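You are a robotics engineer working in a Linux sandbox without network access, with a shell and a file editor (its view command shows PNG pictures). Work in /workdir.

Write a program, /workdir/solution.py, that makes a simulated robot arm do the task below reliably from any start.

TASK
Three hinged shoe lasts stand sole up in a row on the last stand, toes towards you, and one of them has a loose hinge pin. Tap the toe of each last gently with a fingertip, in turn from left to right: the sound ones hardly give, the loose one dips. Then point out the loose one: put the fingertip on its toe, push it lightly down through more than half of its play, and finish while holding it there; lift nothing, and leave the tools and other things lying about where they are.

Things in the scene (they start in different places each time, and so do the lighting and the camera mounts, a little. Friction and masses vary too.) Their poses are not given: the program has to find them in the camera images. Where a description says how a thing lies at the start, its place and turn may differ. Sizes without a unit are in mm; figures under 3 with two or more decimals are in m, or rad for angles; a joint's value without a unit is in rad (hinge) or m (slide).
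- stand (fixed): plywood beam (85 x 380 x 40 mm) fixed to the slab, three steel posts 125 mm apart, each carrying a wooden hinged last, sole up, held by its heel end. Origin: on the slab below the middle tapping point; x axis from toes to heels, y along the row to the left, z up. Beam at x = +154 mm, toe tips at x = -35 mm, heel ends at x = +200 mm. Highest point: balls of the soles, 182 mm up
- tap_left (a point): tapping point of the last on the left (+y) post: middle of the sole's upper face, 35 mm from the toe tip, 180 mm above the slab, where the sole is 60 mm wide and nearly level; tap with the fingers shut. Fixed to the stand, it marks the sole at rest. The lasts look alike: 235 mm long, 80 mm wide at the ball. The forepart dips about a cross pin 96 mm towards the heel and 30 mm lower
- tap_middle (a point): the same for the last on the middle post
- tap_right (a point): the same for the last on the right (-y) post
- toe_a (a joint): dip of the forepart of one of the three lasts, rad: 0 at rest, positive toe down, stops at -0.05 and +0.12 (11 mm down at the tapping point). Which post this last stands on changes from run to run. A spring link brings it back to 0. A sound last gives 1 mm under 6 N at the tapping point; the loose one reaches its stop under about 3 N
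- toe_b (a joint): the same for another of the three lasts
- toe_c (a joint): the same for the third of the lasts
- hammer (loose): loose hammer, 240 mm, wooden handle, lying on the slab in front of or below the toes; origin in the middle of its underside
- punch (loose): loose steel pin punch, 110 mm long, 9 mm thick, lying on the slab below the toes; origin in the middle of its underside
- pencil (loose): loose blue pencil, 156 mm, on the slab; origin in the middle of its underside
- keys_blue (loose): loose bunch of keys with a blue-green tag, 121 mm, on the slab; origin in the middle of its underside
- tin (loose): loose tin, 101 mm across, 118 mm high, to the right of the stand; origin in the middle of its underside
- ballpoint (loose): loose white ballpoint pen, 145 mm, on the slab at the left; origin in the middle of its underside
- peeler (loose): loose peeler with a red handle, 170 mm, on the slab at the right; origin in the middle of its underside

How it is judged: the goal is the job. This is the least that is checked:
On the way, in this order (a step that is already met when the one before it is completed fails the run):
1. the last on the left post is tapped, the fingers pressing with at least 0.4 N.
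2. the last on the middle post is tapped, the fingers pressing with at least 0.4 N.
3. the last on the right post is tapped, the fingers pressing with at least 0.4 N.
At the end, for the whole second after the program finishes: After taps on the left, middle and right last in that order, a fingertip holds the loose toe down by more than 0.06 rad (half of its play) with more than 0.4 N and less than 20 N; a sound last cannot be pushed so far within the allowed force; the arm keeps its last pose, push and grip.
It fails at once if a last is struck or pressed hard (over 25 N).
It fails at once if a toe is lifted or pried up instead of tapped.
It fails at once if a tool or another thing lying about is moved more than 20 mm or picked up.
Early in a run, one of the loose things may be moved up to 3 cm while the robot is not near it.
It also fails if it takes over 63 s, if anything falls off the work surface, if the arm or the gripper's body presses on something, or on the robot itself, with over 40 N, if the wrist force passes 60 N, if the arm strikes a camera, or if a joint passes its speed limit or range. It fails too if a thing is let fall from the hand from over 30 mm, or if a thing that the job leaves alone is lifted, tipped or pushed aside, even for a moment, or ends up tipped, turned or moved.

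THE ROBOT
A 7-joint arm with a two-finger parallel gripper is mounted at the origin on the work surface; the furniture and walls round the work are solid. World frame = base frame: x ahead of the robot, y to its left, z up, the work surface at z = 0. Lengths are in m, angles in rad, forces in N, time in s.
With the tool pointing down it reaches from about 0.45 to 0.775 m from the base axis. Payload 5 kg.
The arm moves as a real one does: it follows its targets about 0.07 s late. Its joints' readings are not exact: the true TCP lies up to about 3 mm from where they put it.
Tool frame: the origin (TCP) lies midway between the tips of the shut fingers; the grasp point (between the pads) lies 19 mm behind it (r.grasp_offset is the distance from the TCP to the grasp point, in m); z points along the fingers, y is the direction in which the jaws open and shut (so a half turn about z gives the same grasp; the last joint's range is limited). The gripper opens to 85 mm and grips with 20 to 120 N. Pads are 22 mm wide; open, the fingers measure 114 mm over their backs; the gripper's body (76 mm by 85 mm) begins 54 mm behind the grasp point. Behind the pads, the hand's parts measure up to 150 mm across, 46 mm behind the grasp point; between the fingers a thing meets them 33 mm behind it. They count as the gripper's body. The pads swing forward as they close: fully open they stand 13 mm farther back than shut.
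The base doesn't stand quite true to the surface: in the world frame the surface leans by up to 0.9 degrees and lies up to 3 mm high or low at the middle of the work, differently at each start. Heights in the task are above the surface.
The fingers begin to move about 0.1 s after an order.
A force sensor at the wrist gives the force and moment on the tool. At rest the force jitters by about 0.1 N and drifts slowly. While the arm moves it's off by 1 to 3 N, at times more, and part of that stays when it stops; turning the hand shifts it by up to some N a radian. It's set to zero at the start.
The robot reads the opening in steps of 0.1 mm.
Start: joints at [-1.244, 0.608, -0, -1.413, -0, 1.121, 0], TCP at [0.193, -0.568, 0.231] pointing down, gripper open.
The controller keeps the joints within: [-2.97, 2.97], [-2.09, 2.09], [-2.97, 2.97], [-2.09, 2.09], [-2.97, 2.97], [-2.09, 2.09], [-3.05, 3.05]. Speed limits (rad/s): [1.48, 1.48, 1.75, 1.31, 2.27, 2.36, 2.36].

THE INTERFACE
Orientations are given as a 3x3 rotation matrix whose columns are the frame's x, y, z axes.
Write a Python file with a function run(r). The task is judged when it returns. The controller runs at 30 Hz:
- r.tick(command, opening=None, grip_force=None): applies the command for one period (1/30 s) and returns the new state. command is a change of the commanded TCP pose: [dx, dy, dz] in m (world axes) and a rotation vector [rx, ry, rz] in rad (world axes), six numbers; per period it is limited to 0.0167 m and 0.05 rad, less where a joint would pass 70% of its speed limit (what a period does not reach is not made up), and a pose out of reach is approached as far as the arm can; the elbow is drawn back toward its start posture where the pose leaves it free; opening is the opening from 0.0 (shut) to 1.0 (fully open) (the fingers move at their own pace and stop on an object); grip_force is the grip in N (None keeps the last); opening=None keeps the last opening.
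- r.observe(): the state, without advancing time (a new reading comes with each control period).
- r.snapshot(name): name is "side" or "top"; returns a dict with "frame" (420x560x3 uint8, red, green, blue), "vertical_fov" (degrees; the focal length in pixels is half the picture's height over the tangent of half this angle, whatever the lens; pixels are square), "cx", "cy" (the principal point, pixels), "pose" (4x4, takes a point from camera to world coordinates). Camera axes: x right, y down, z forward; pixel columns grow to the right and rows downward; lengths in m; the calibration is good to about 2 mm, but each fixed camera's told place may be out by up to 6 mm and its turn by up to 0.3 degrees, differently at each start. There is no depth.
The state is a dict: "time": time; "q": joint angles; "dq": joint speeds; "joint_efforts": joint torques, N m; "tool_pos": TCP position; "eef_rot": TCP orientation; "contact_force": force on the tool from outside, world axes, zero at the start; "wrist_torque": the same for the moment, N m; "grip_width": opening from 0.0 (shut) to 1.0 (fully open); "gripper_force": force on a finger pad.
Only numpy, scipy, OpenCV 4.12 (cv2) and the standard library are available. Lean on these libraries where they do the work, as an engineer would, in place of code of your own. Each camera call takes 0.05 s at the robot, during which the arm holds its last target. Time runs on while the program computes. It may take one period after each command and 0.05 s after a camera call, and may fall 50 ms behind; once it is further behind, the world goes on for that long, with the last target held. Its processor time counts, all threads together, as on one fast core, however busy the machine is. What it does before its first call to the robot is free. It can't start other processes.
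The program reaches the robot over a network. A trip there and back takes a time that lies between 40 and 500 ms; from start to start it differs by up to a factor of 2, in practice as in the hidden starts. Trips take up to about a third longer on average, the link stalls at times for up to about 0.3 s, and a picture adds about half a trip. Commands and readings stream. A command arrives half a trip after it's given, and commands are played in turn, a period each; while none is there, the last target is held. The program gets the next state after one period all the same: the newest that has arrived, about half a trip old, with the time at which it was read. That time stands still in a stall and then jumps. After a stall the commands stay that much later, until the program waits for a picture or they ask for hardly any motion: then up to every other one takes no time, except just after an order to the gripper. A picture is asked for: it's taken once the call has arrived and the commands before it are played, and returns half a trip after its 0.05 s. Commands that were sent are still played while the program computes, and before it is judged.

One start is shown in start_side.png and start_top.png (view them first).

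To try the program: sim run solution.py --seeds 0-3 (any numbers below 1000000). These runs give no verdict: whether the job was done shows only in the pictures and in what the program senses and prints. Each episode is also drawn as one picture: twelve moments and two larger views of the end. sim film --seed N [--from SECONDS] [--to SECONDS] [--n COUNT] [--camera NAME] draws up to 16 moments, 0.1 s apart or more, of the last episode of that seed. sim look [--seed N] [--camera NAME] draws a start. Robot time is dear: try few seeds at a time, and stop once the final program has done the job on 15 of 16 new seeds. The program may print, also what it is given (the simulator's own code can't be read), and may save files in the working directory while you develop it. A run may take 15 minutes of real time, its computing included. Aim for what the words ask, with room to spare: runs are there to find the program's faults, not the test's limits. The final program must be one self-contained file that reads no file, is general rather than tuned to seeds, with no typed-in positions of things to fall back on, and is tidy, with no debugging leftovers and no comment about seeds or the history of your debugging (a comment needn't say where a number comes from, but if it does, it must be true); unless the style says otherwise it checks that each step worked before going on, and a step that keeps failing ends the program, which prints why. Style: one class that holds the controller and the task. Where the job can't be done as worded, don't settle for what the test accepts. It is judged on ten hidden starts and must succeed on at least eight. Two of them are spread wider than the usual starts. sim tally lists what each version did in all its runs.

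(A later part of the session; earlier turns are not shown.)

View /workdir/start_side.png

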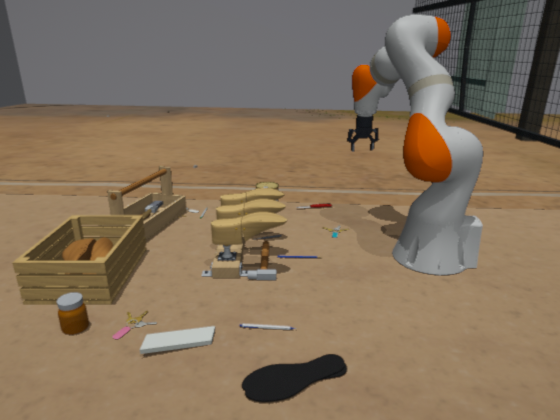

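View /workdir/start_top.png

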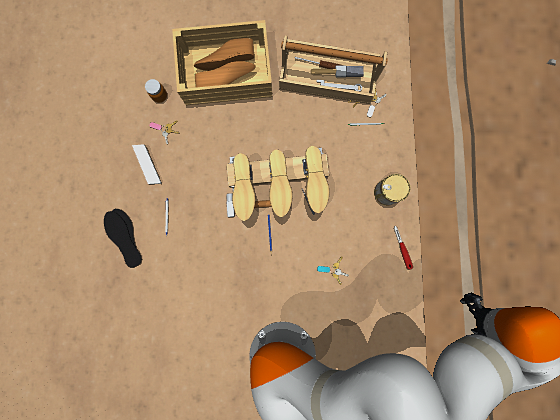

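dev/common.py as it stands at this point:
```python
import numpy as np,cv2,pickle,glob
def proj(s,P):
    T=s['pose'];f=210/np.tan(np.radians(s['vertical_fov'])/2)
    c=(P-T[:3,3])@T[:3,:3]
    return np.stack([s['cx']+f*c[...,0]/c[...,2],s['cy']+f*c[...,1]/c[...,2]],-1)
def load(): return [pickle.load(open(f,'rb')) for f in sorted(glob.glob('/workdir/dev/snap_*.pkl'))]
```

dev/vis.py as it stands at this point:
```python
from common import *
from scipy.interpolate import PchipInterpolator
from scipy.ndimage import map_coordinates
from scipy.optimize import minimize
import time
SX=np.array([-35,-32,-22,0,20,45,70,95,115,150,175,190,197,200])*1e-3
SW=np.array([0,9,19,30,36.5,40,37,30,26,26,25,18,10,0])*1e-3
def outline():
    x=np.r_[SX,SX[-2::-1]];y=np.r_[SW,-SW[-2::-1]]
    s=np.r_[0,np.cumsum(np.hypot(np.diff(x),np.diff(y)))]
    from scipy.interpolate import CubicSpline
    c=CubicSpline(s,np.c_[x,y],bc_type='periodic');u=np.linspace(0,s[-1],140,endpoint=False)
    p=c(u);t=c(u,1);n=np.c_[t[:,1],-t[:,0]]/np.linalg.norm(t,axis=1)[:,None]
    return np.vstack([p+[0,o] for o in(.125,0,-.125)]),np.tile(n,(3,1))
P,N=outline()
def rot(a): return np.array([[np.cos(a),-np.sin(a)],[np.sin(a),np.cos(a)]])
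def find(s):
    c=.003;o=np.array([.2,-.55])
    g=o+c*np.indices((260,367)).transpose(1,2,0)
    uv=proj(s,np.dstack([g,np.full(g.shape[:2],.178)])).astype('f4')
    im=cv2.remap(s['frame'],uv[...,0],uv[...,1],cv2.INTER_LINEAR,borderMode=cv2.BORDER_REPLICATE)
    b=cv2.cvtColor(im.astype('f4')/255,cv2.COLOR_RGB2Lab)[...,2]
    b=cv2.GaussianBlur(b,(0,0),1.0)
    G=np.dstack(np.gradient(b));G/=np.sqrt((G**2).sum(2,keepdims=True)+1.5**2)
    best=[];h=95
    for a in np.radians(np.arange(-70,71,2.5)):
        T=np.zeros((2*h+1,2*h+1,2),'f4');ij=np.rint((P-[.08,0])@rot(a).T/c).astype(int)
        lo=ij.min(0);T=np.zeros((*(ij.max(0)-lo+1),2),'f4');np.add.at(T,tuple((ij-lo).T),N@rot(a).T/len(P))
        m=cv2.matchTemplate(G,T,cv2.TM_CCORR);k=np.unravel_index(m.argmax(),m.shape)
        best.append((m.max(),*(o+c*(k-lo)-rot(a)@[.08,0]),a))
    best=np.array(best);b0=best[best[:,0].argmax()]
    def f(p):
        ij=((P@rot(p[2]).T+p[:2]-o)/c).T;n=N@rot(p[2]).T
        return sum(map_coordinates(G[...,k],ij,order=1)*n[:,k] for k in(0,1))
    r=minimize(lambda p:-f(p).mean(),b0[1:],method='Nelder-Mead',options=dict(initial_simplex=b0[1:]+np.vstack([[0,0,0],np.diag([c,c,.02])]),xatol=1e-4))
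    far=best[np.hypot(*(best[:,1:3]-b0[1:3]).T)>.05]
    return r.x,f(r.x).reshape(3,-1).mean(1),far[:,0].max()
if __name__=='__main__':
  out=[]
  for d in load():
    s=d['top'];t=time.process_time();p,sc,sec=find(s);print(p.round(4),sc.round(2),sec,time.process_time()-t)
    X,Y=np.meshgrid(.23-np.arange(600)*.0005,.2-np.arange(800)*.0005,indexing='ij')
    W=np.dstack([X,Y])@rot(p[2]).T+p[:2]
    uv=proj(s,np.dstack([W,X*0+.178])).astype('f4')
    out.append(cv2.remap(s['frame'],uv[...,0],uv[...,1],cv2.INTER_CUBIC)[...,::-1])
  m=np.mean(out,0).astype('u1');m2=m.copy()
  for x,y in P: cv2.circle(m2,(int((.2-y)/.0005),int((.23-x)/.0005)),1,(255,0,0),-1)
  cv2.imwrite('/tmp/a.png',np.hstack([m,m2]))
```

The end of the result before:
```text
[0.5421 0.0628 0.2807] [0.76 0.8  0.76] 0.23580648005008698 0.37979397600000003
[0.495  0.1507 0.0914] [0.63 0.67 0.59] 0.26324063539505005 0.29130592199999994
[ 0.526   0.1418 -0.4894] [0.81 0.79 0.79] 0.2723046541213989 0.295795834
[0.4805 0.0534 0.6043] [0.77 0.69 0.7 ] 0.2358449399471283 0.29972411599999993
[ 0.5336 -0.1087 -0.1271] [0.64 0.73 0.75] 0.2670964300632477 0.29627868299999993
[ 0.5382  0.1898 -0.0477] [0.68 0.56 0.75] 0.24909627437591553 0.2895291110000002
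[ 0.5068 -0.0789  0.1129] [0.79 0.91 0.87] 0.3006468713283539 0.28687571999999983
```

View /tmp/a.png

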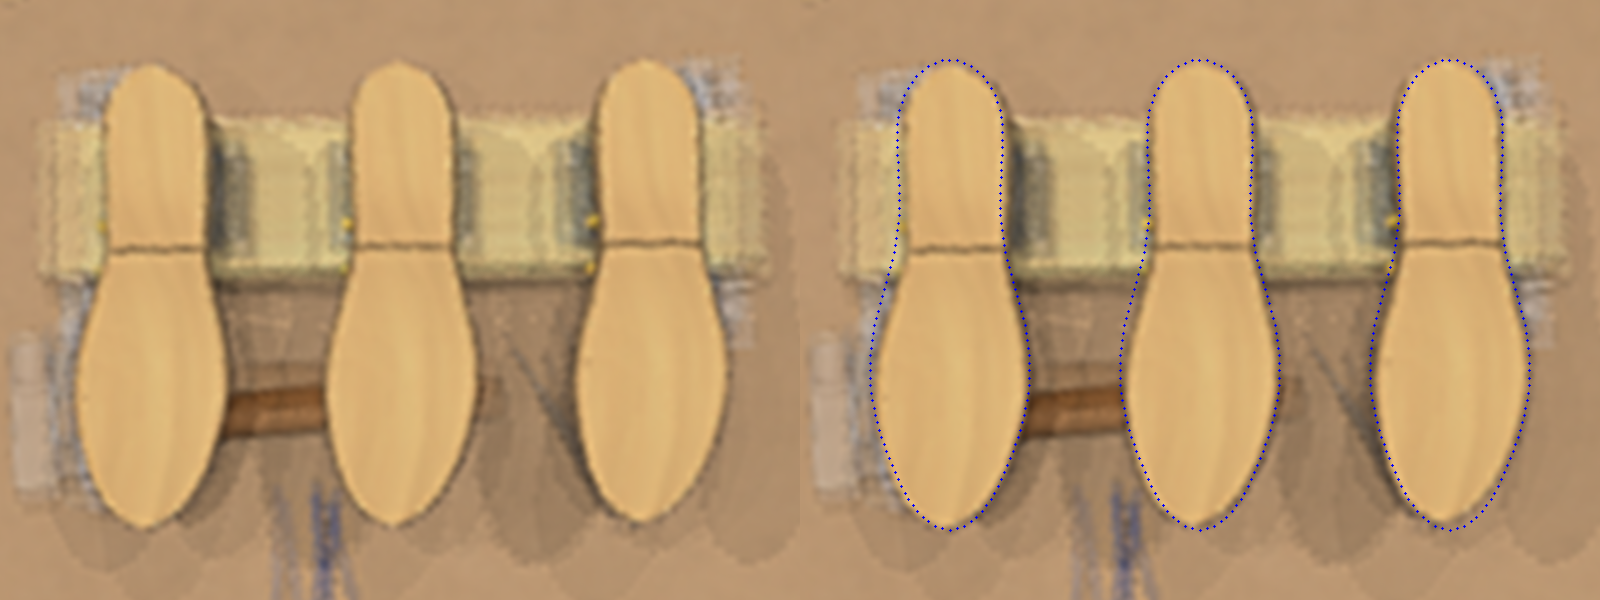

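```bash
cd /workdir/dev; (cat common.py; sed -e '1d' -e '/^if __name__/,$d' vis.py; cat <<'E'
from scipy.spatial.transform import Rotation as Ro
def run(r):
    s=r.observe();log=[];cmd=s['tool_pos'].copy();R0=s['eef_rot']
    p,sc,_=find(r.snapshot('top'));print(p,sc)
    def tick(d=(0,0,0),w=0):
        nonlocal s,cmd
        s=r.tick([*d,0,0,w],opening=0.);cmd=cmd+d
        log.append([s['time'],*cmd,*s['tool_pos'],*s['contact_force'],*s['wrist_torque']])
    def move(g,T,w=0):
        n=int(T*30);u=np.linspace(0,1,n+1);u=u**3*(10-15*u+6*u*u);D=g-cmd
        for k in np.diff(u):tick(D*k,w*k)
    def wait(T):
        for _ in range(int(T*30)):tick()
    pts=[np.r_[p[:2]+rot(p[2])@[0,o],.18] for o in(.125,0,-.125)]
    move(np.array([.45,-.35,.27]),1.8,0.6)
    move(pts[0]+[0,0,.06],2.8,p[2]-np.arctan2(R0[1,0],R0[0,0])-.6)
    wait(.8);print(cmd-s['tool_pos']);cmd=s['tool_pos'].copy()
    sn=[]
    for q in pts:
        move(q+[0,0,.03],1.2);move(q+[0,0,.010],.7);wait(1.)
        f0=np.mean([l[9] for l in log[-6:]])
        while s['contact_force'][2]-f0<5 and cmd[2]>.155: tick((0,0,-.003/30))
        wait(1.);sn.append(r.snapshot('side'));print(cmd,s['tool_pos'],s['contact_force'][2]-f0)
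        move(q+[0,0,.03],1.2)
    wait(.5)
    pickle.dump((np.array(log),sn,pts),open('/workdir/dev/log.pkl','wb'))
E
) > probe.py; cd ..; sim run dev/probe.py --seeds 5; python3 -c "import matplotlib; print('mpl')"
```

```text
seed 5: ran (35.48 s, 0.35 s of it while the program computed)
  peaks (forces smoothed over 0.04 s; joint_speed as a share of its limit): {'wrist_N': 9.43, 'joint_speed': 0.53}
  printed:
    [ 0.53817468  0.18977007 -0.04772565] [0.67674394 0.55888085 0.75060442]
    [ 1.09136222e-05 -7.56084685e-06 -5.38024871e-05]
    [0.54413812 0.31462774 0.1744    ] [0.54360344 0.31469773 0.17432274] 5.01939548636081
    [0.53817468 0.18977007 0.1811    ] [0.53805084 0.18978259 0.18123323] 7.8496708287292964
    [0.53221124 0.06491241 0.1792    ] [0.53208466 0.06481922 0.17931785] 7.932549040608469
seed 5 drawn, picture: /workdir/pics/film_8_5.png
1 run
Traceback (most recent call last):
  File "<string>", line 1, in <module>
    import matplotlib; print('mpl')
    ^^^^^^^^^^^^^^^^^
ModuleNotFoundError: No module named 'matplotlib'
```

```bash
cd /workdir/dev; cat > plot.py <<'E'
import numpy as np,cv2
def plot(t,rows,fn,W=1800,H=300):
    ims=[]
    for ys,lo,hi,st in rows:
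        im=np.full((H,W,3),255,'u1')
        X=lambda t_:(t_-t[0])/(t[-1]-t[0])*(W-50)+45
        Y=lambda y:(hi-y)/(hi-lo)*(H-10)+5
        for v in np.arange(lo,hi+1e-9,st):
            cv2.line(im,(40,int(Y(v))),(W,int(Y(v))),(220,)*3);cv2.putText(im,f'{v:g}',(0,int(Y(v))+4),0,.4,(0,0,0))
        for v in range(int(t[0])+1,int(t[-1])+1):
            cv2.line(im,(int(X(v)),0),(int(X(v)),H),(220,)*3);cv2.putText(im,f'{v}',(int(X(v)),H-2),0,.4,(0,0,0))
        for y,c in zip(ys,[(0,0,255),(0,160,0),(255,0,0)]):
            cv2.polylines(im,[np.c_[X(t),np.clip(Y(y),-9,H+9)].astype('i4')],False,c,1,cv2.LINE_AA)
        ims.append(im)
    cv2.imwrite(fn,np.vstack(ims))
E
python3 - <<'E'
from common import *;from plot import *
L,sn,pts=pickle.load(open('log.pkl','rb'))
plot(L[:,0],[([L[:,3]*1e3,L[:,6]*1e3],165,215,5),(L[:,7:10].T,-4,10,1),(L[:,10:13].T,-.6,.6,.2)],'/tmp/a.png',H=380)
o=[]
for s,p in zip(sn,pts):
    u,v=proj(s,p).astype(int);o.append(cv2.resize(s['frame'][v-50:v+40,u-70:u+50,::-1],None,fx=5,fy=5,interpolation=cv2.INTER_CUBIC))
cv2.imwrite('/tmp/b.png',np.hstack(o))
E
```

View /tmp/a.png

View /tmp/b.png

View /workdir/pics/film_8_5.png

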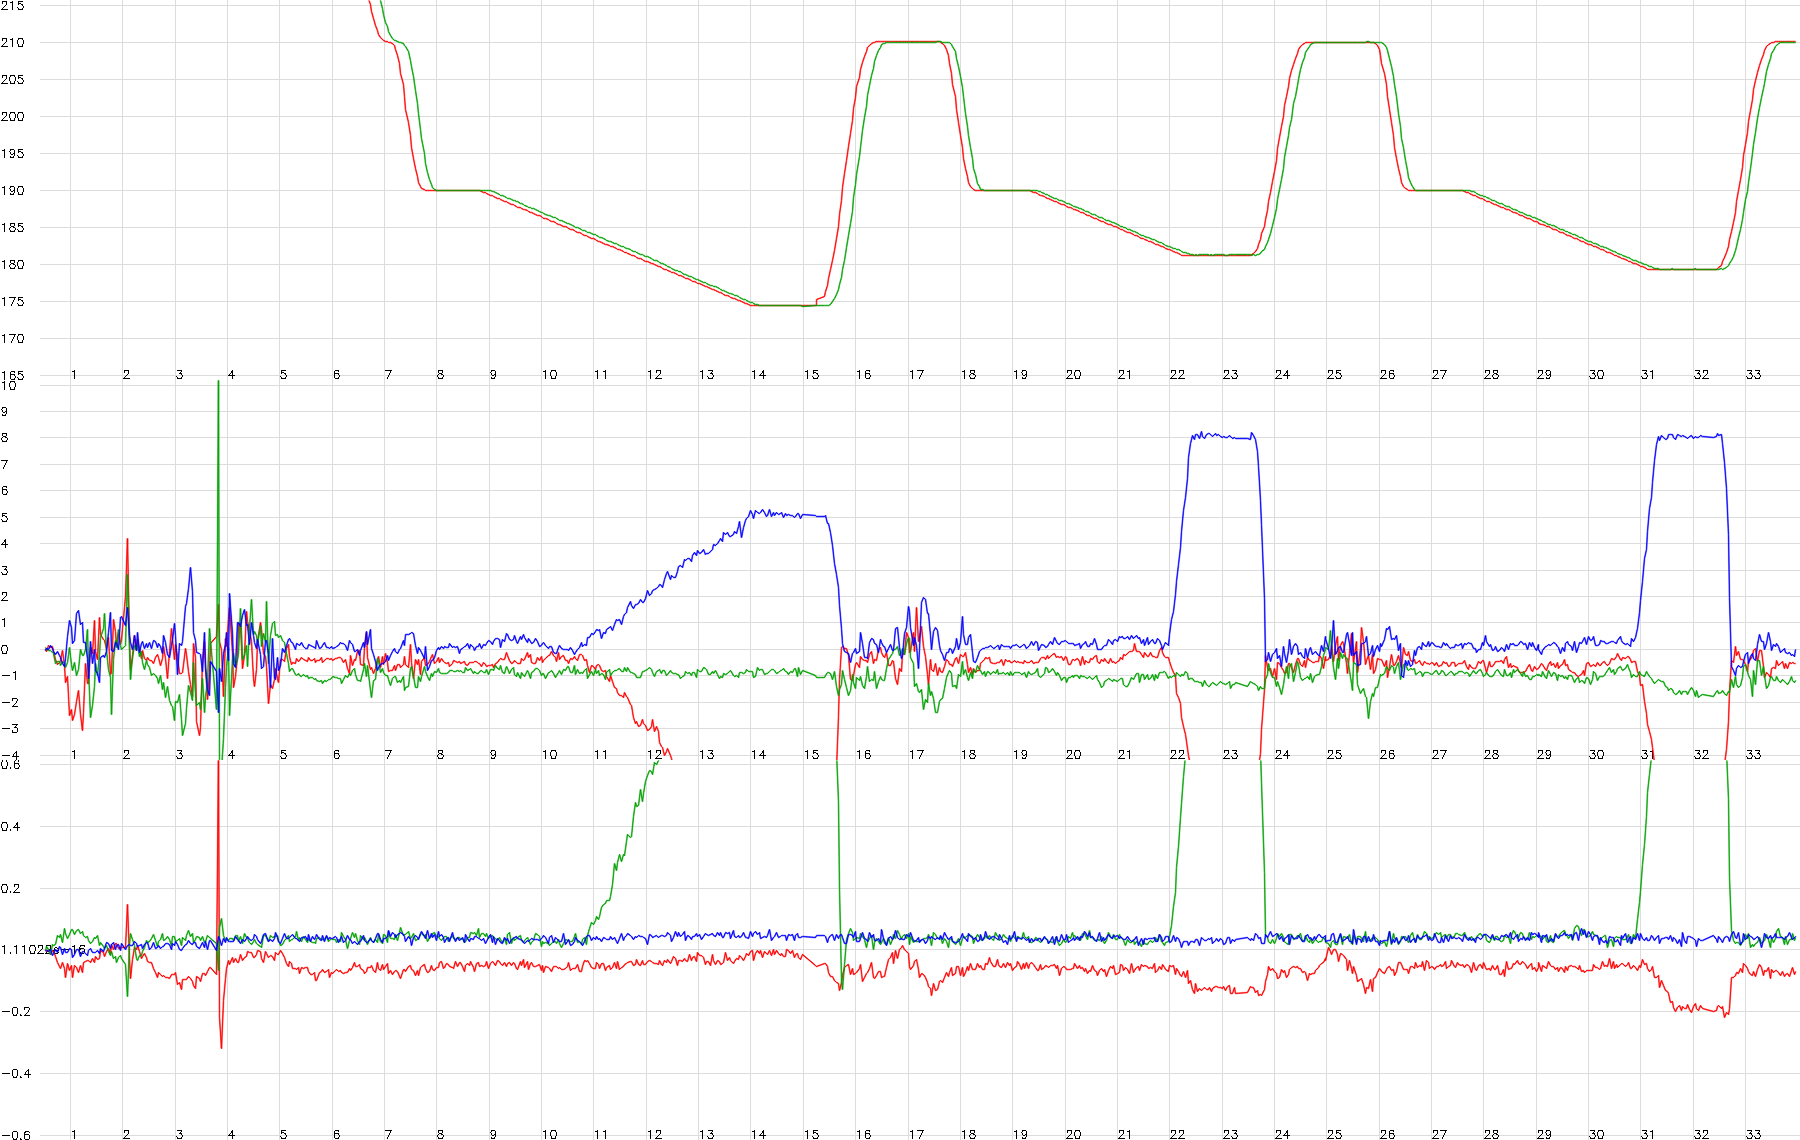

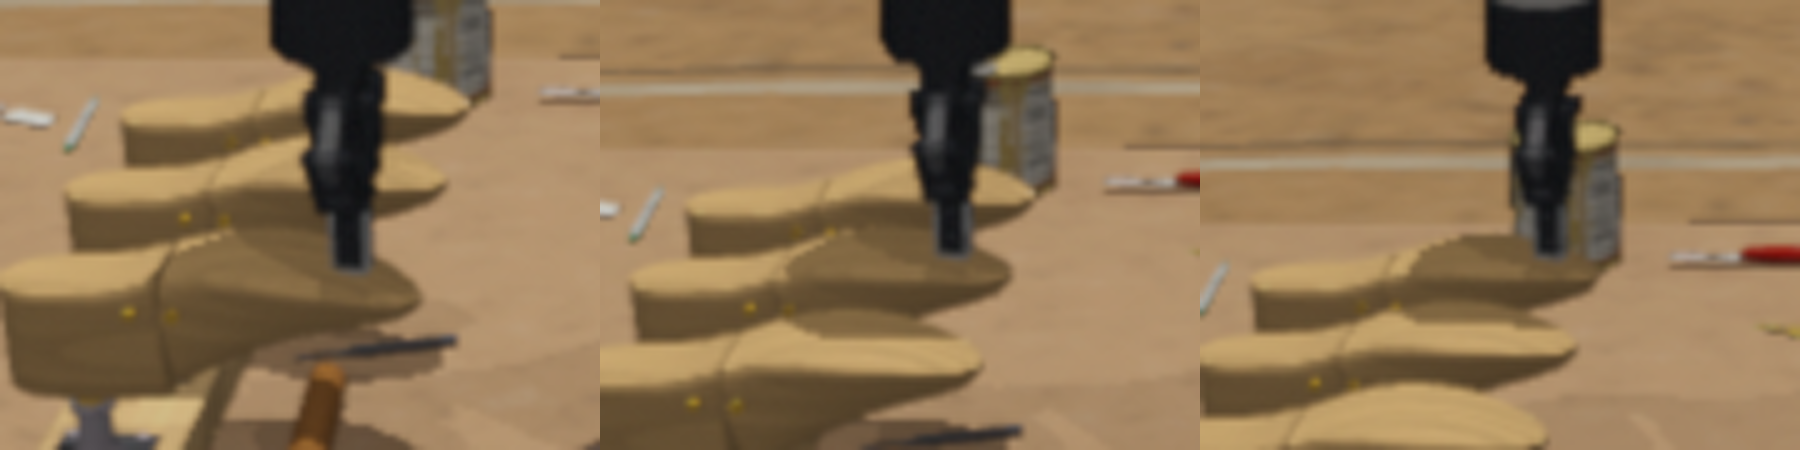

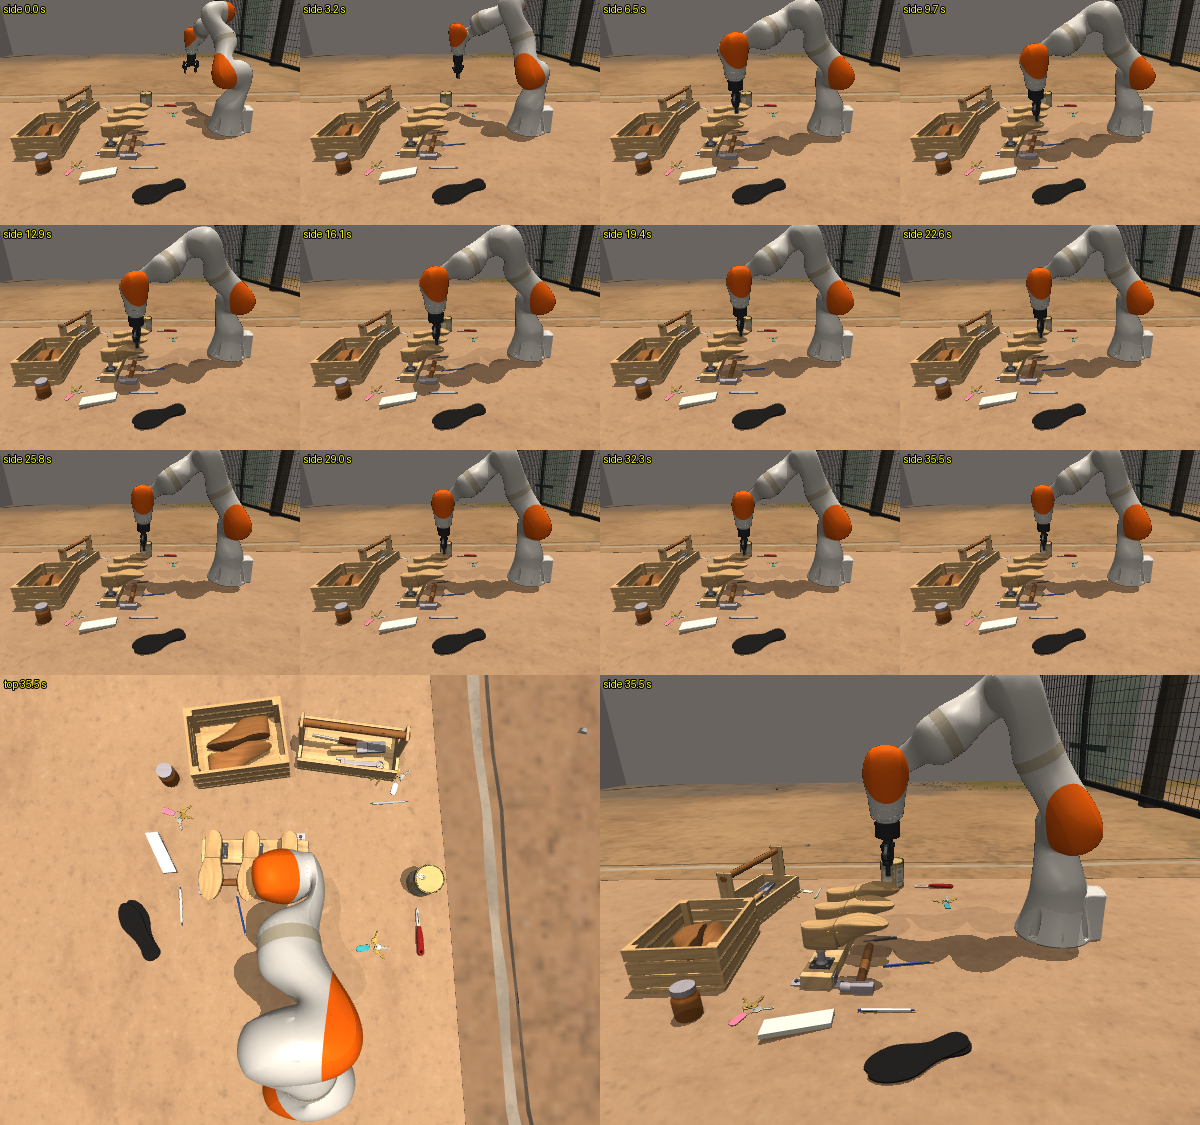

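```bash
cd /workdir; cat > solution.py <<'E'
"""Tap three hinged shoe lasts from left to right, then hold the loose toe down.

The stand is found by matching the outline of its three soles in the top picture.
Each toe is tapped slowly, and the rise of force with depth tells loose from sound.
Units are m, rad, N and s.
"""
from collections import namedtuple

import cv2
import numpy as np
from scipy.interpolate import CubicSpline
from scipy.ndimage import map_coordinates
from scipy.optimize import minimize
from scipy.spatial.transform import Rotation

Tap = namedtuple("Tap", "height stiffness depth force")


class StepFailed(Exception):
    """A step could not be completed; the message says why."""


class LastTester:
    RATE = 30
    TIME_LIMIT = 60.0

    # The stand, in its own frame.
    NAMES = ("left", "middle", "right")
    POSTS_Y = (0.125, 0.0, -0.125)
    SOLE_Z = 0.180
    SOLE_X = 1e-3 * np.array([-35, -32, -22, 0, 20, 45, 70, 95, 115, 150, 175, 190, 197, 200])
    SOLE_HALF_WIDTH = 1e-3 * np.array([0, 8, 18, 30, 36, 39, 35, 28, 26, 26, 25, 18, 10, 0])
    SWING = 0.030 / 0.096       # a dipping toe moves this far from the heel per unit of drop

    # Outline matching, on a world-aligned grid at the height of the soles.
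    CELL = 0.003
    GRID_ORIGIN = np.array([0.2, -0.6])
    GRID_SHAPE = (270, 400)
    MAX_YAW = np.radians(80)
    MIN_MATCH = 0.35            # mean edge agreement needed on every sole; 1 is perfect

    # Motion.
    TRAVEL_Z = 0.25
    HOVER_Z = 0.215
    TRAVEL_SPEED = 0.35
    NEAR_SPEED = 0.06
    CREEP_SPEED = 0.0025
    MAX_LEAD = 0.001            # target ahead of the reading: bounds the force on a slow link
    HEIGHT_DOUBT = 0.014        # of a sole, before any has been touched
    NEIGHBOUR_DOUBT = 0.006     # of a sole, once the one beside it has been touched

    # Touch.
    TAP_FORCE = 1.5
    MIN_FORCE = 1.0
    MAX_HOLD_FORCE = 5.0
    LOOSE_BELOW = 1000.0        # N/m; nominally 270 for the loose last
    SOUND_ABOVE = 2000.0        # N/m; nominally 6000 for a sound one
    PLAY = 0.011
    HOLD_DEPTH = 0.008

    def __init__(self, robot):
        self.robot = robot
        self.outline, self.normals = self.sole_outlines()
        self.readings = [robot.observe()]
        self.target = np.array(self.readings[-1]["tool_pos"], float)
        self.origin = self.yaw = None

    # ---- task ----

    def run(self):
        try:
            self.find_stand()
            self.travel_to_stand()
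            taps = []
            for last in range(3):
                if taps:
                    taps.append(self.tap(last, taps[-1].height, self.NEIGHBOUR_DOUBT))
                else:
                    taps.append(self.tap(last, self.SOLE_Z, self.HEIGHT_DOUBT))
            loose = [i for i, tap in enumerate(taps) if tap.stiffness < self.LOOSE_BELOW]
            if len(loose) != 1:
                raise StepFailed(f"{len(loose)} lasts felt loose instead of one")
            self.point_out(loose[0], taps)
        except StepFailed as reason:
            print(f"Stopped: {reason}")

    def tap(self, last, expected_z, doubt):
        """Tap one toe, lift off again and return what was felt."""
        for _ in range(2):
            unloaded = self.approach(last, expected_z + doubt)
            first = len(self.readings)
            force = self.press(last, expected_z - doubt - self.HOLD_DEPTH, unloaded, self.TAP_FORCE)
            felt = self.readings[first:]
            self.move(self.toe_point(last, self.HOVER_Z), self.NEAR_SPEED)
            if force < self.MIN_FORCE:
                raise StepFailed(f"no toe found under the finger at the {self.NAMES[last]} post")
            height, stiffness = self.fit_spring(felt)
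            tap = Tap(height, stiffness, height - felt[-1]["tool_pos"][2], force)
            print(f"Tapped the {self.NAMES[last]} last: sole at {1e3 * height:.1f} mm, "
                  f"gave {1e3 * tap.depth:.1f} mm under {force:.1f} N")
            dipped = 0 < stiffness < self.LOOSE_BELOW and tap.depth > 0.002
            if dipped or stiffness > self.SOUND_ABOVE:
                return tap
        raise StepFailed(f"the {self.NAMES[last]} last felt neither sound nor loose")

    def point_out(self, loose, taps):
        """Push the loose toe through most of its play, short of the stop, and stay there."""
        # The soles lie in a line, and the sound ones give their height most sharply.
        sound = [i for i in range(3) if i != loose]
        rest_z = np.polyval(np.polyfit(sound, [taps[i].height for i in sound], 1), loose)
        for _ in range(2):
            unloaded = self.approach(loose, rest_z + 0.003)
            force = self.press(loose, rest_z - self.HOLD_DEPTH, unloaded, self.MAX_HOLD_FORCE)
            depth = rest_z - self.readings[-1]["tool_pos"][2]
            if depth > 0.6 * self.PLAY and self.MIN_FORCE < force < 2 * self.MAX_HOLD_FORCE:
                print(f"The {self.NAMES[loose]} last is loose: "
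                      f"holding it {1e3 * depth:.1f} mm down with {force:.1f} N")
                return
            self.move(self.toe_point(loose, self.HOVER_Z), self.NEAR_SPEED)
        raise StepFailed(f"could not hold the loose toe down ({1e3 * depth:.1f} mm, {force:.1f} N)")

    # ---- touch ----

    def toe_point(self, last, z):
        """The point at height z on the line along which a toe dips, so the pad does not scrape."""
        local = [self.SWING * (z - self.SOLE_Z), self.POSTS_Y[last]]
        return np.append(self.origin + self.turn(self.yaw) @ local, z)

    def approach(self, last, z):
        """Come to rest over a toe at height z; return the vertical force read in free air."""
        self.move(self.toe_point(last, self.HOVER_Z), self.TRAVEL_SPEED / 2)
        self.move(self.toe_point(last, z), self.NEAR_SPEED)
        if not self.settle():
            raise StepFailed(f"the arm did not arrive over the {self.NAMES[last]} last")
        return self.vertical_force(6)

    def press(self, last, floor_z, unloaded, wanted):
        """Creep down until the wanted force is felt or floor_z is reached; return the force."""
        while True:
            while self.target[2] > floor_z + 1e-6 and self.vertical_force(3) - unloaded < wanted:
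                z = max(self.target[2] - self.CREEP_SPEED / self.RATE,
                        self.readings[-1]["tool_pos"][2] - self.MAX_LEAD, floor_z)
                self.step(self.toe_point(last, z))
            self.settle()
            # The sensor errs in motion, so only a force that stays at rest counts.
            force = self.vertical_force(6) - unloaded
            if force > 0.85 * wanted or self.target[2] <= floor_z + 1e-6:
                return force
            self.step(self.target)

    def vertical_force(self, count):
        return np.median([s["contact_force"][2] for s in self.readings[-count:]])

    @staticmethod
    def fit_spring(readings):
        """Fit force = offset + stiffness * max(height - z, 0); return height and stiffness."""
        z = np.array([s["tool_pos"][2] for s in readings])
        force = np.array([s["contact_force"][2] for s in readings])
        heights = np.arange(z.min() + 1e-4, z.max() + 2e-4, 5e-5)
        depth = np.maximum(heights[:, None] - z, 0)
        depth -= depth.mean(axis=1, keepdims=True)
        covariance = depth @ force
        stiffness = covariance / (depth ** 2).sum(axis=1)
        best = np.argmax(stiffness * np.abs(covariance))
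        return heights[best], stiffness[best]

    # ---- motion ----

    def step(self, position, yaw_change=0.0):
        """Command one period with the fingers shut, and keep the reading if it is a new one."""
        state = self.robot.tick([*(position - self.target), 0.0, 0.0, yaw_change], opening=0.0)
        self.target = np.array(position, float)
        if state["time"] > self.readings[-1]["time"]:
            self.readings.append(state)
        if state["time"] > self.TIME_LIMIT:
            raise StepFailed("out of time")

    def ramp(self, length, peak_speed):
        """Shares of a move, one per period, that start and end smoothly."""
        periods = max(8, int(np.ceil(np.pi / 2 * length / peak_speed * self.RATE)))
        return (1 - np.cos(np.linspace(0, np.pi, periods + 1))) / 2

    def move(self, goal, peak_speed):
        start = self.target
        length = np.linalg.norm(goal - start)
        if length > 1e-6:
            for share in self.ramp(length, peak_speed)[1:]:
                self.step(start + share * (goal - start))

    def settle(self):
        """Hold until the readings show the arm at rest on its target; say whether they did."""
        first = len(self.readings)
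        for _ in range(2 * self.RATE):
            self.step(self.target)
            recent = np.array([s["tool_pos"] for s in self.readings[first:][-7:]])
            if (len(recent) == 7 and np.ptp(recent, axis=0).max() < 1.5e-4
                    and np.linalg.norm(recent[-1] - self.target) < 5e-4):
                return True
        return False

    def travel_to_stand(self):
        """Swing round the base to above the left toe, turning the hand in line with the lasts."""
        def polar(p):
            return np.array([np.hypot(p[0], p[1]), np.arctan2(p[1], p[0]), p[2]])

        goal = polar(self.toe_point(0, self.TRAVEL_Z))
        for _ in range(2):
            start = polar(self.target)
            hand = self.readings[-1]["eef_rot"]
            yaw_change = self.yaw - np.arctan2(hand[1, 0], hand[0, 0])
            length = np.linalg.norm((goal - start) * [1, max(start[0], goal[0]), 1])
            shares = self.ramp(max(length, 0.3 * abs(yaw_change)), self.TRAVEL_SPEED)
            for share, increment in zip(shares[1:], np.diff(shares)):
                radius, angle, z = start + share * (goal - start)
                self.step(np.array([radius * np.cos(angle), radius * np.sin(angle), z]),
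                          increment * yaw_change)
            if self.settle():
                break
            self.target = np.array(self.readings[-1]["tool_pos"], float)
        else:
            raise StepFailed("the arm cannot reach the stand")
        if self.readings[-1]["grip_width"] > 0.05:
            raise StepFailed("the fingers did not shut")

    # ---- vision ----

    @staticmethod
    def turn(yaw):
        return Rotation.from_euler("z", yaw).as_matrix()[:2, :2]

    def sole_outlines(self):
        """Points round the three soles and their inward normals, in the stand's frame."""
        knots = np.column_stack([np.r_[self.SOLE_X, self.SOLE_X[-2::-1]],
                                 np.r_[self.SOLE_HALF_WIDTH, -self.SOLE_HALF_WIDTH[-2::-1]]])
        arc = np.r_[0, np.cumsum(np.linalg.norm(np.diff(knots, axis=0), axis=1))]
        curve = CubicSpline(arc, knots, bc_type="periodic")
        samples = np.linspace(0, arc[-1], 140, endpoint=False)
        normals = curve(samples, 1) @ self.turn(np.pi / 2)
        normals /= np.linalg.norm(normals, axis=1, keepdims=True)
        return np.vstack([curve(samples) + [0, y] for y in self.POSTS_Y]), np.tile(normals, (3, 1))

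    def find_stand(self):
        for _ in range(3):
            edges = self.colour_edges(self.robot.snapshot("top"))
            pose, match = self.refine_pose(edges, self.search_pose(edges))
            if match.min() > self.MIN_MATCH:
                self.origin, self.yaw = pose[:2], pose[2]
                print(f"Stand at {self.origin.round(3)}, turned {self.yaw:.2f} rad, "
                      f"match {match.round(2)}")
                return
        raise StepFailed(f"three soles not found in the top picture (match {match.round(2)})")

    def colour_edges(self, shot):
        """On the grid, the direction in which the picture gets yellower; weak edges fade out."""
        frame = shot["frame"]
        focal = frame.shape[0] / 2 / np.tan(np.radians(shot["vertical_fov"]) / 2)
        pose = np.asarray(shot["pose"])
        cells = self.GRID_ORIGIN + self.CELL * np.dstack(np.indices(self.GRID_SHAPE))
        rays = (np.dstack([cells, np.full(self.GRID_SHAPE, self.SOLE_Z)]) - pose[:3, 3]) @ pose[:3, :3]
        pixels = focal * rays[..., :2] / rays[..., 2:] + [shot["cx"], shot["cy"]]
        plan = cv2.remap(frame, pixels.astype(np.float32), None, cv2.INTER_LINEAR,
                         borderMode=cv2.BORDER_REPLICATE)
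        yellow = cv2.cvtColor(plan.astype(np.float32) / 255, cv2.COLOR_RGB2Lab)[..., 2]
        gradient = np.dstack(np.gradient(cv2.GaussianBlur(yellow, (0, 0), 1.0)))
        return gradient / np.sqrt((gradient ** 2).sum(axis=2, keepdims=True) + 1.5 ** 2)

    def search_pose(self, edges):
        """The best (x, y, yaw) of the outline over the whole grid."""
        candidates = []
        for yaw in np.arange(-self.MAX_YAW, self.MAX_YAW, np.radians(2.5)):
            turn = self.turn(yaw)
            cells = np.rint(self.outline @ turn.T / self.CELL).astype(int)
            corner = cells.min(axis=0)
            template = np.zeros((*(np.ptp(cells, axis=0) + 1), 2), np.float32)
            np.add.at(template, tuple((cells - corner).T), self.normals @ turn.T)
            _, score, _, peak = cv2.minMaxLoc(cv2.matchTemplate(edges, template, cv2.TM_CCORR))
            candidates.append((score, *(self.GRID_ORIGIN + self.CELL * (peak[::-1] - corner)), yaw))
        return np.array(max(candidates)[1:])

    def refine_pose(self, edges, guess):
        """Refine a pose to below one cell; return it with each sole's edge agreement."""
        def agreement(pose):
            turn = self.turn(pose[2])
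            cells = (self.outline @ turn.T + pose[:2] - self.GRID_ORIGIN) / self.CELL
            seen = np.column_stack([map_coordinates(edges[..., k], cells.T, order=1) for k in (0, 1)])
            return (seen * (self.normals @ turn.T)).sum(axis=1).reshape(3, -1).mean(axis=1)

        simplex = guess + np.vstack([np.zeros(3), np.diag([self.CELL, self.CELL, 0.02])])
        pose = minimize(lambda p: -agreement(p).mean(), guess, method="Nelder-Mead",
                        options={"initial_simplex": simplex}).x
        return pose, agreement(pose)


def run(r):
    LastTester(r).run()
E
cat > dev/mk.sh <<'E'
# development copy of the solution that also saves its readings and an end close-up
sed '/^def run(r):/,$d' /workdir/solution.py > /workdir/dev/logged.py
cat >> /workdir/dev/logged.py <<'F'
def run(r):
    import pickle
    t=LastTester(r); t.run()
    sn=r.snapshot('side')
    pickle.dump((t.readings,sn,t.origin,t.yaw),open(f'/workdir/dev/run_{t.origin[0]:.3f}_{t.origin[1]:.3f}.pkl','wb'))
F
E
sh dev/mk.sh; sim run dev/logged.py --seeds 1-4
```

```bash
cd /workdir; mkdir -p dev/tops; for s in $(seq 100 179); do f=$(sim look --seed $s --camera top | cut -d' ' -f2); mv $f dev/tops/$s.png; done
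cd dev; OMP_NUM_THREADS=1 python3 - <<'E'
import sys;sys.path.insert(0,'..')
from common import *
from solution import LastTester
class R:
    def observe(s):return {'tool_pos':[0,0,0]}
t=LastTester(R());s=dict(load()[0]['top']);res=[]
for f in sorted(glob.glob('tops/*.png')):
    s['frame']=cv2.imread(f)[...,::-1].copy();e=t.colour_edges(s);p,m=t.refine_pose(e,t.search_pose(e))
    im=s['frame'][...,::-1].copy();W=t.outline@t.turn(p[2]).T+p[:2];uv=proj(s,np.c_[W,np.full(len(W),.18)])
    c=uv.mean(0).astype(int);im=cv2.resize(im[c[1]-65:c[1]+65,c[0]-75:c[0]+75],None,fx=3,fy=3,interpolation=cv2.INTER_CUBIC)
    for q in uv[::3]:cv2.circle(im,tuple(((q-c+[75.5,65.5])*3).astype(int).tolist()),1,(255,0,0),-1)
    res.append((m.min(),f,p,im))
res.sort(key=lambda x:x[0])
print([(round(float(a),2),f[5:8]) for a,f,_,_ in res]);P=np.array([r[2] for r in res]);print(P.min(0),P.max(0))
rr=[(min(np.linalg.norm(r[2][:2]+t.turn(r[2][2])@[0,y]) for y in t.POSTS_Y),r[1]) for r in res];print(sorted(rr)[:4])
cv2.imwrite('/tmp/a.png',np.vstack([np.hstack([r[3] for r in res[i:i+4]]) for i in (0,4)]))
E
```

```text
seed 1: ran (37.58 s, 0.41 s of it while the program computed)
  peaks (forces smoothed over 0.04 s; joint_speed as a share of its limit): {'wrist_N': 3.35, 'joint_speed': 0.33}
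  printed:
    Stand at [0.542 0.063], turned 0.28 rad, match [0.81 0.84 0.77]
    Tapped the left last: sole at 180.7 mm, gave 4.3 mm under 1.4 N
    Tapped the middle last: sole at 180.1 mm, gave 0.6 mm under 3.3 N
    Tapped the right last: sole at 179.7 mm, gave 0.7 mm under 3.2 N
    The left last is loose: holding it 7.9 mm down with 2.4 N
seed 2: ran (37.8 s, 0.4 s of it while the program computed)
  peaks (forces smoothed over 0.04 s; joint_speed as a share of its limit): {'wrist_N': 5.51, 'joint_speed': 0.31}
  printed:
    Stand at [ 0.506 -0.078], turned 0.11 rad, match [0.79 0.92 0.87]
    Tapped the left last: sole at 180.9 mm, gave 0.8 mm under 5.0 N
    Tapped the middle last: sole at 180.3 mm, gave 5.7 mm under 1.5 N
    Tapped the right last: sole at 178.3 mm, gave 0.9 mm under 5.4 N
    The middle last is loose: holding it 7.9 mm down with 2.3 N
seed 3: ran (40.07 s, 0.42 s of it while the program computed)
  peaks (forces smoothed over 0.04 s; joint_speed as a share of its limit): {'wrist_N': 4.01, 'joint_speed': 0.3}
  printed:
    Stand at [0.481 0.054], turned 0.61 rad, match [0.79 0.72 0.75]
    Tapped the left last: sole at 177.3 mm, gave 7.2 mm under 1.7 N
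    Tapped the middle last: sole at 178.1 mm, gave 0.8 mm under 4.0 N
    Tapped the right last: sole at 178.9 mm, gave 0.7 mm under 3.9 N
    The left last is loose: holding it 7.9 mm down with 2.0 N
seed 4: ran (36.27 s, 0.41 s of it while the program computed)
  peaks (forces smoothed over 0.04 s; joint_speed as a share of its limit): {'wrist_N': 5.78, 'joint_speed': 0.34}
  printed:
    Stand at [0.495 0.151], turned 0.09 rad, match [0.68 0.7  0.63]
    Tapped the left last: sole at 183.4 mm, gave 1.0 mm under 5.5 N
    Tapped the middle last: sole at 183.3 mm, gave 0.9 mm under 4.8 N
    Tapped the right last: sole at 182.7 mm, gave 6.7 mm under 1.6 N
    The right last is loose: holding it 7.9 mm down with 2.0 N
seed 1 drawn, picture: /workdir/pics/film_12_1.png
seed 2 drawn, picture: /workdir/pics/film_12_2.png
seed 3 drawn, picture: /workdir/pics/film_12_3.png
seed 4 drawn, picture: /workdir/pics/film_12_4.png
4 run
```

```text
[(0.15, '154'), (0.31, '121'), (0.32, '101'), (0.35, '151'), (0.37, '146'), (0.4, '179'), (0.4, '173'), (0.42, '158'), (0.43, '117'), (0.44, '135'), (0.44, '103'), (0.45, '118'), (0.45, '176'), (0.45, '174'), (0.45, '139'), (0.46, '113'), (0.46, '143'), (0.47, '119'), (0.47, '148'), (0.48, '131'), (0.48, '159'), (0.48, '162'), (0.48, '167'), (0.5, '153'), (0.5, '132'), (0.52, '165'), (0.52, '150'), (0.52, '133'), (0.52, '138'), (0.52, '145'), (0.52, '172'), (0.52, '110'), (0.53, '178'), (0.53, '144'), (0.53, '112'), (0.53, '136'), (0.54, '147'), (0.54, '105'), (0.55, '100'), (0.55, '111'), (0.55, '107'), (0.56, '124'), (0.56, '130'), (0.56, '116'), (0.57, '160'), (0.59, '171'), (0.6, '169'), (0.6, '125'), (0.61, '140'), (0.61, '157'), (0.61, '120'), (0.61, '163'), (0.62, '161'), (0.62, '141'), (0.62, '127'), (0.63, '177'), (0.64, '166'), (0.64, '115'), (0.64, '142'), (0.64, '123'), (0.64, '102'), (0.65, '128'), (0.65, '104'), (0.65, '155'), (0.66, '114'), (0.67, '156'), (0.68, '149'), (0.69, '129'), (0.69, '106'), (0.69, '109'), (0.69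, '137'), (0.69, '175'), (0.69, '152'), (0.71, '126'), (0.71, '122'), (0.71, '168'), (0.71, '164'), (0.72, '134'), (0.75, '170'), (0.76, '108')]
[ 0.40332511 -0.1264373  -0.72647309] [0.56439489 0.17344748 0.64303538]
[(np.float64(0.3910395171744277), 'tops/162.png'), (np.float64(0.4016114832208012), 'tops/160.png'), (np.float64(0.40751243806147436), 'tops/134.png'), (np.float64(0.40906212410404785), 'tops/142.png')]
```

View /tmp/a.png

View /workdir/pics/film_12_3.png

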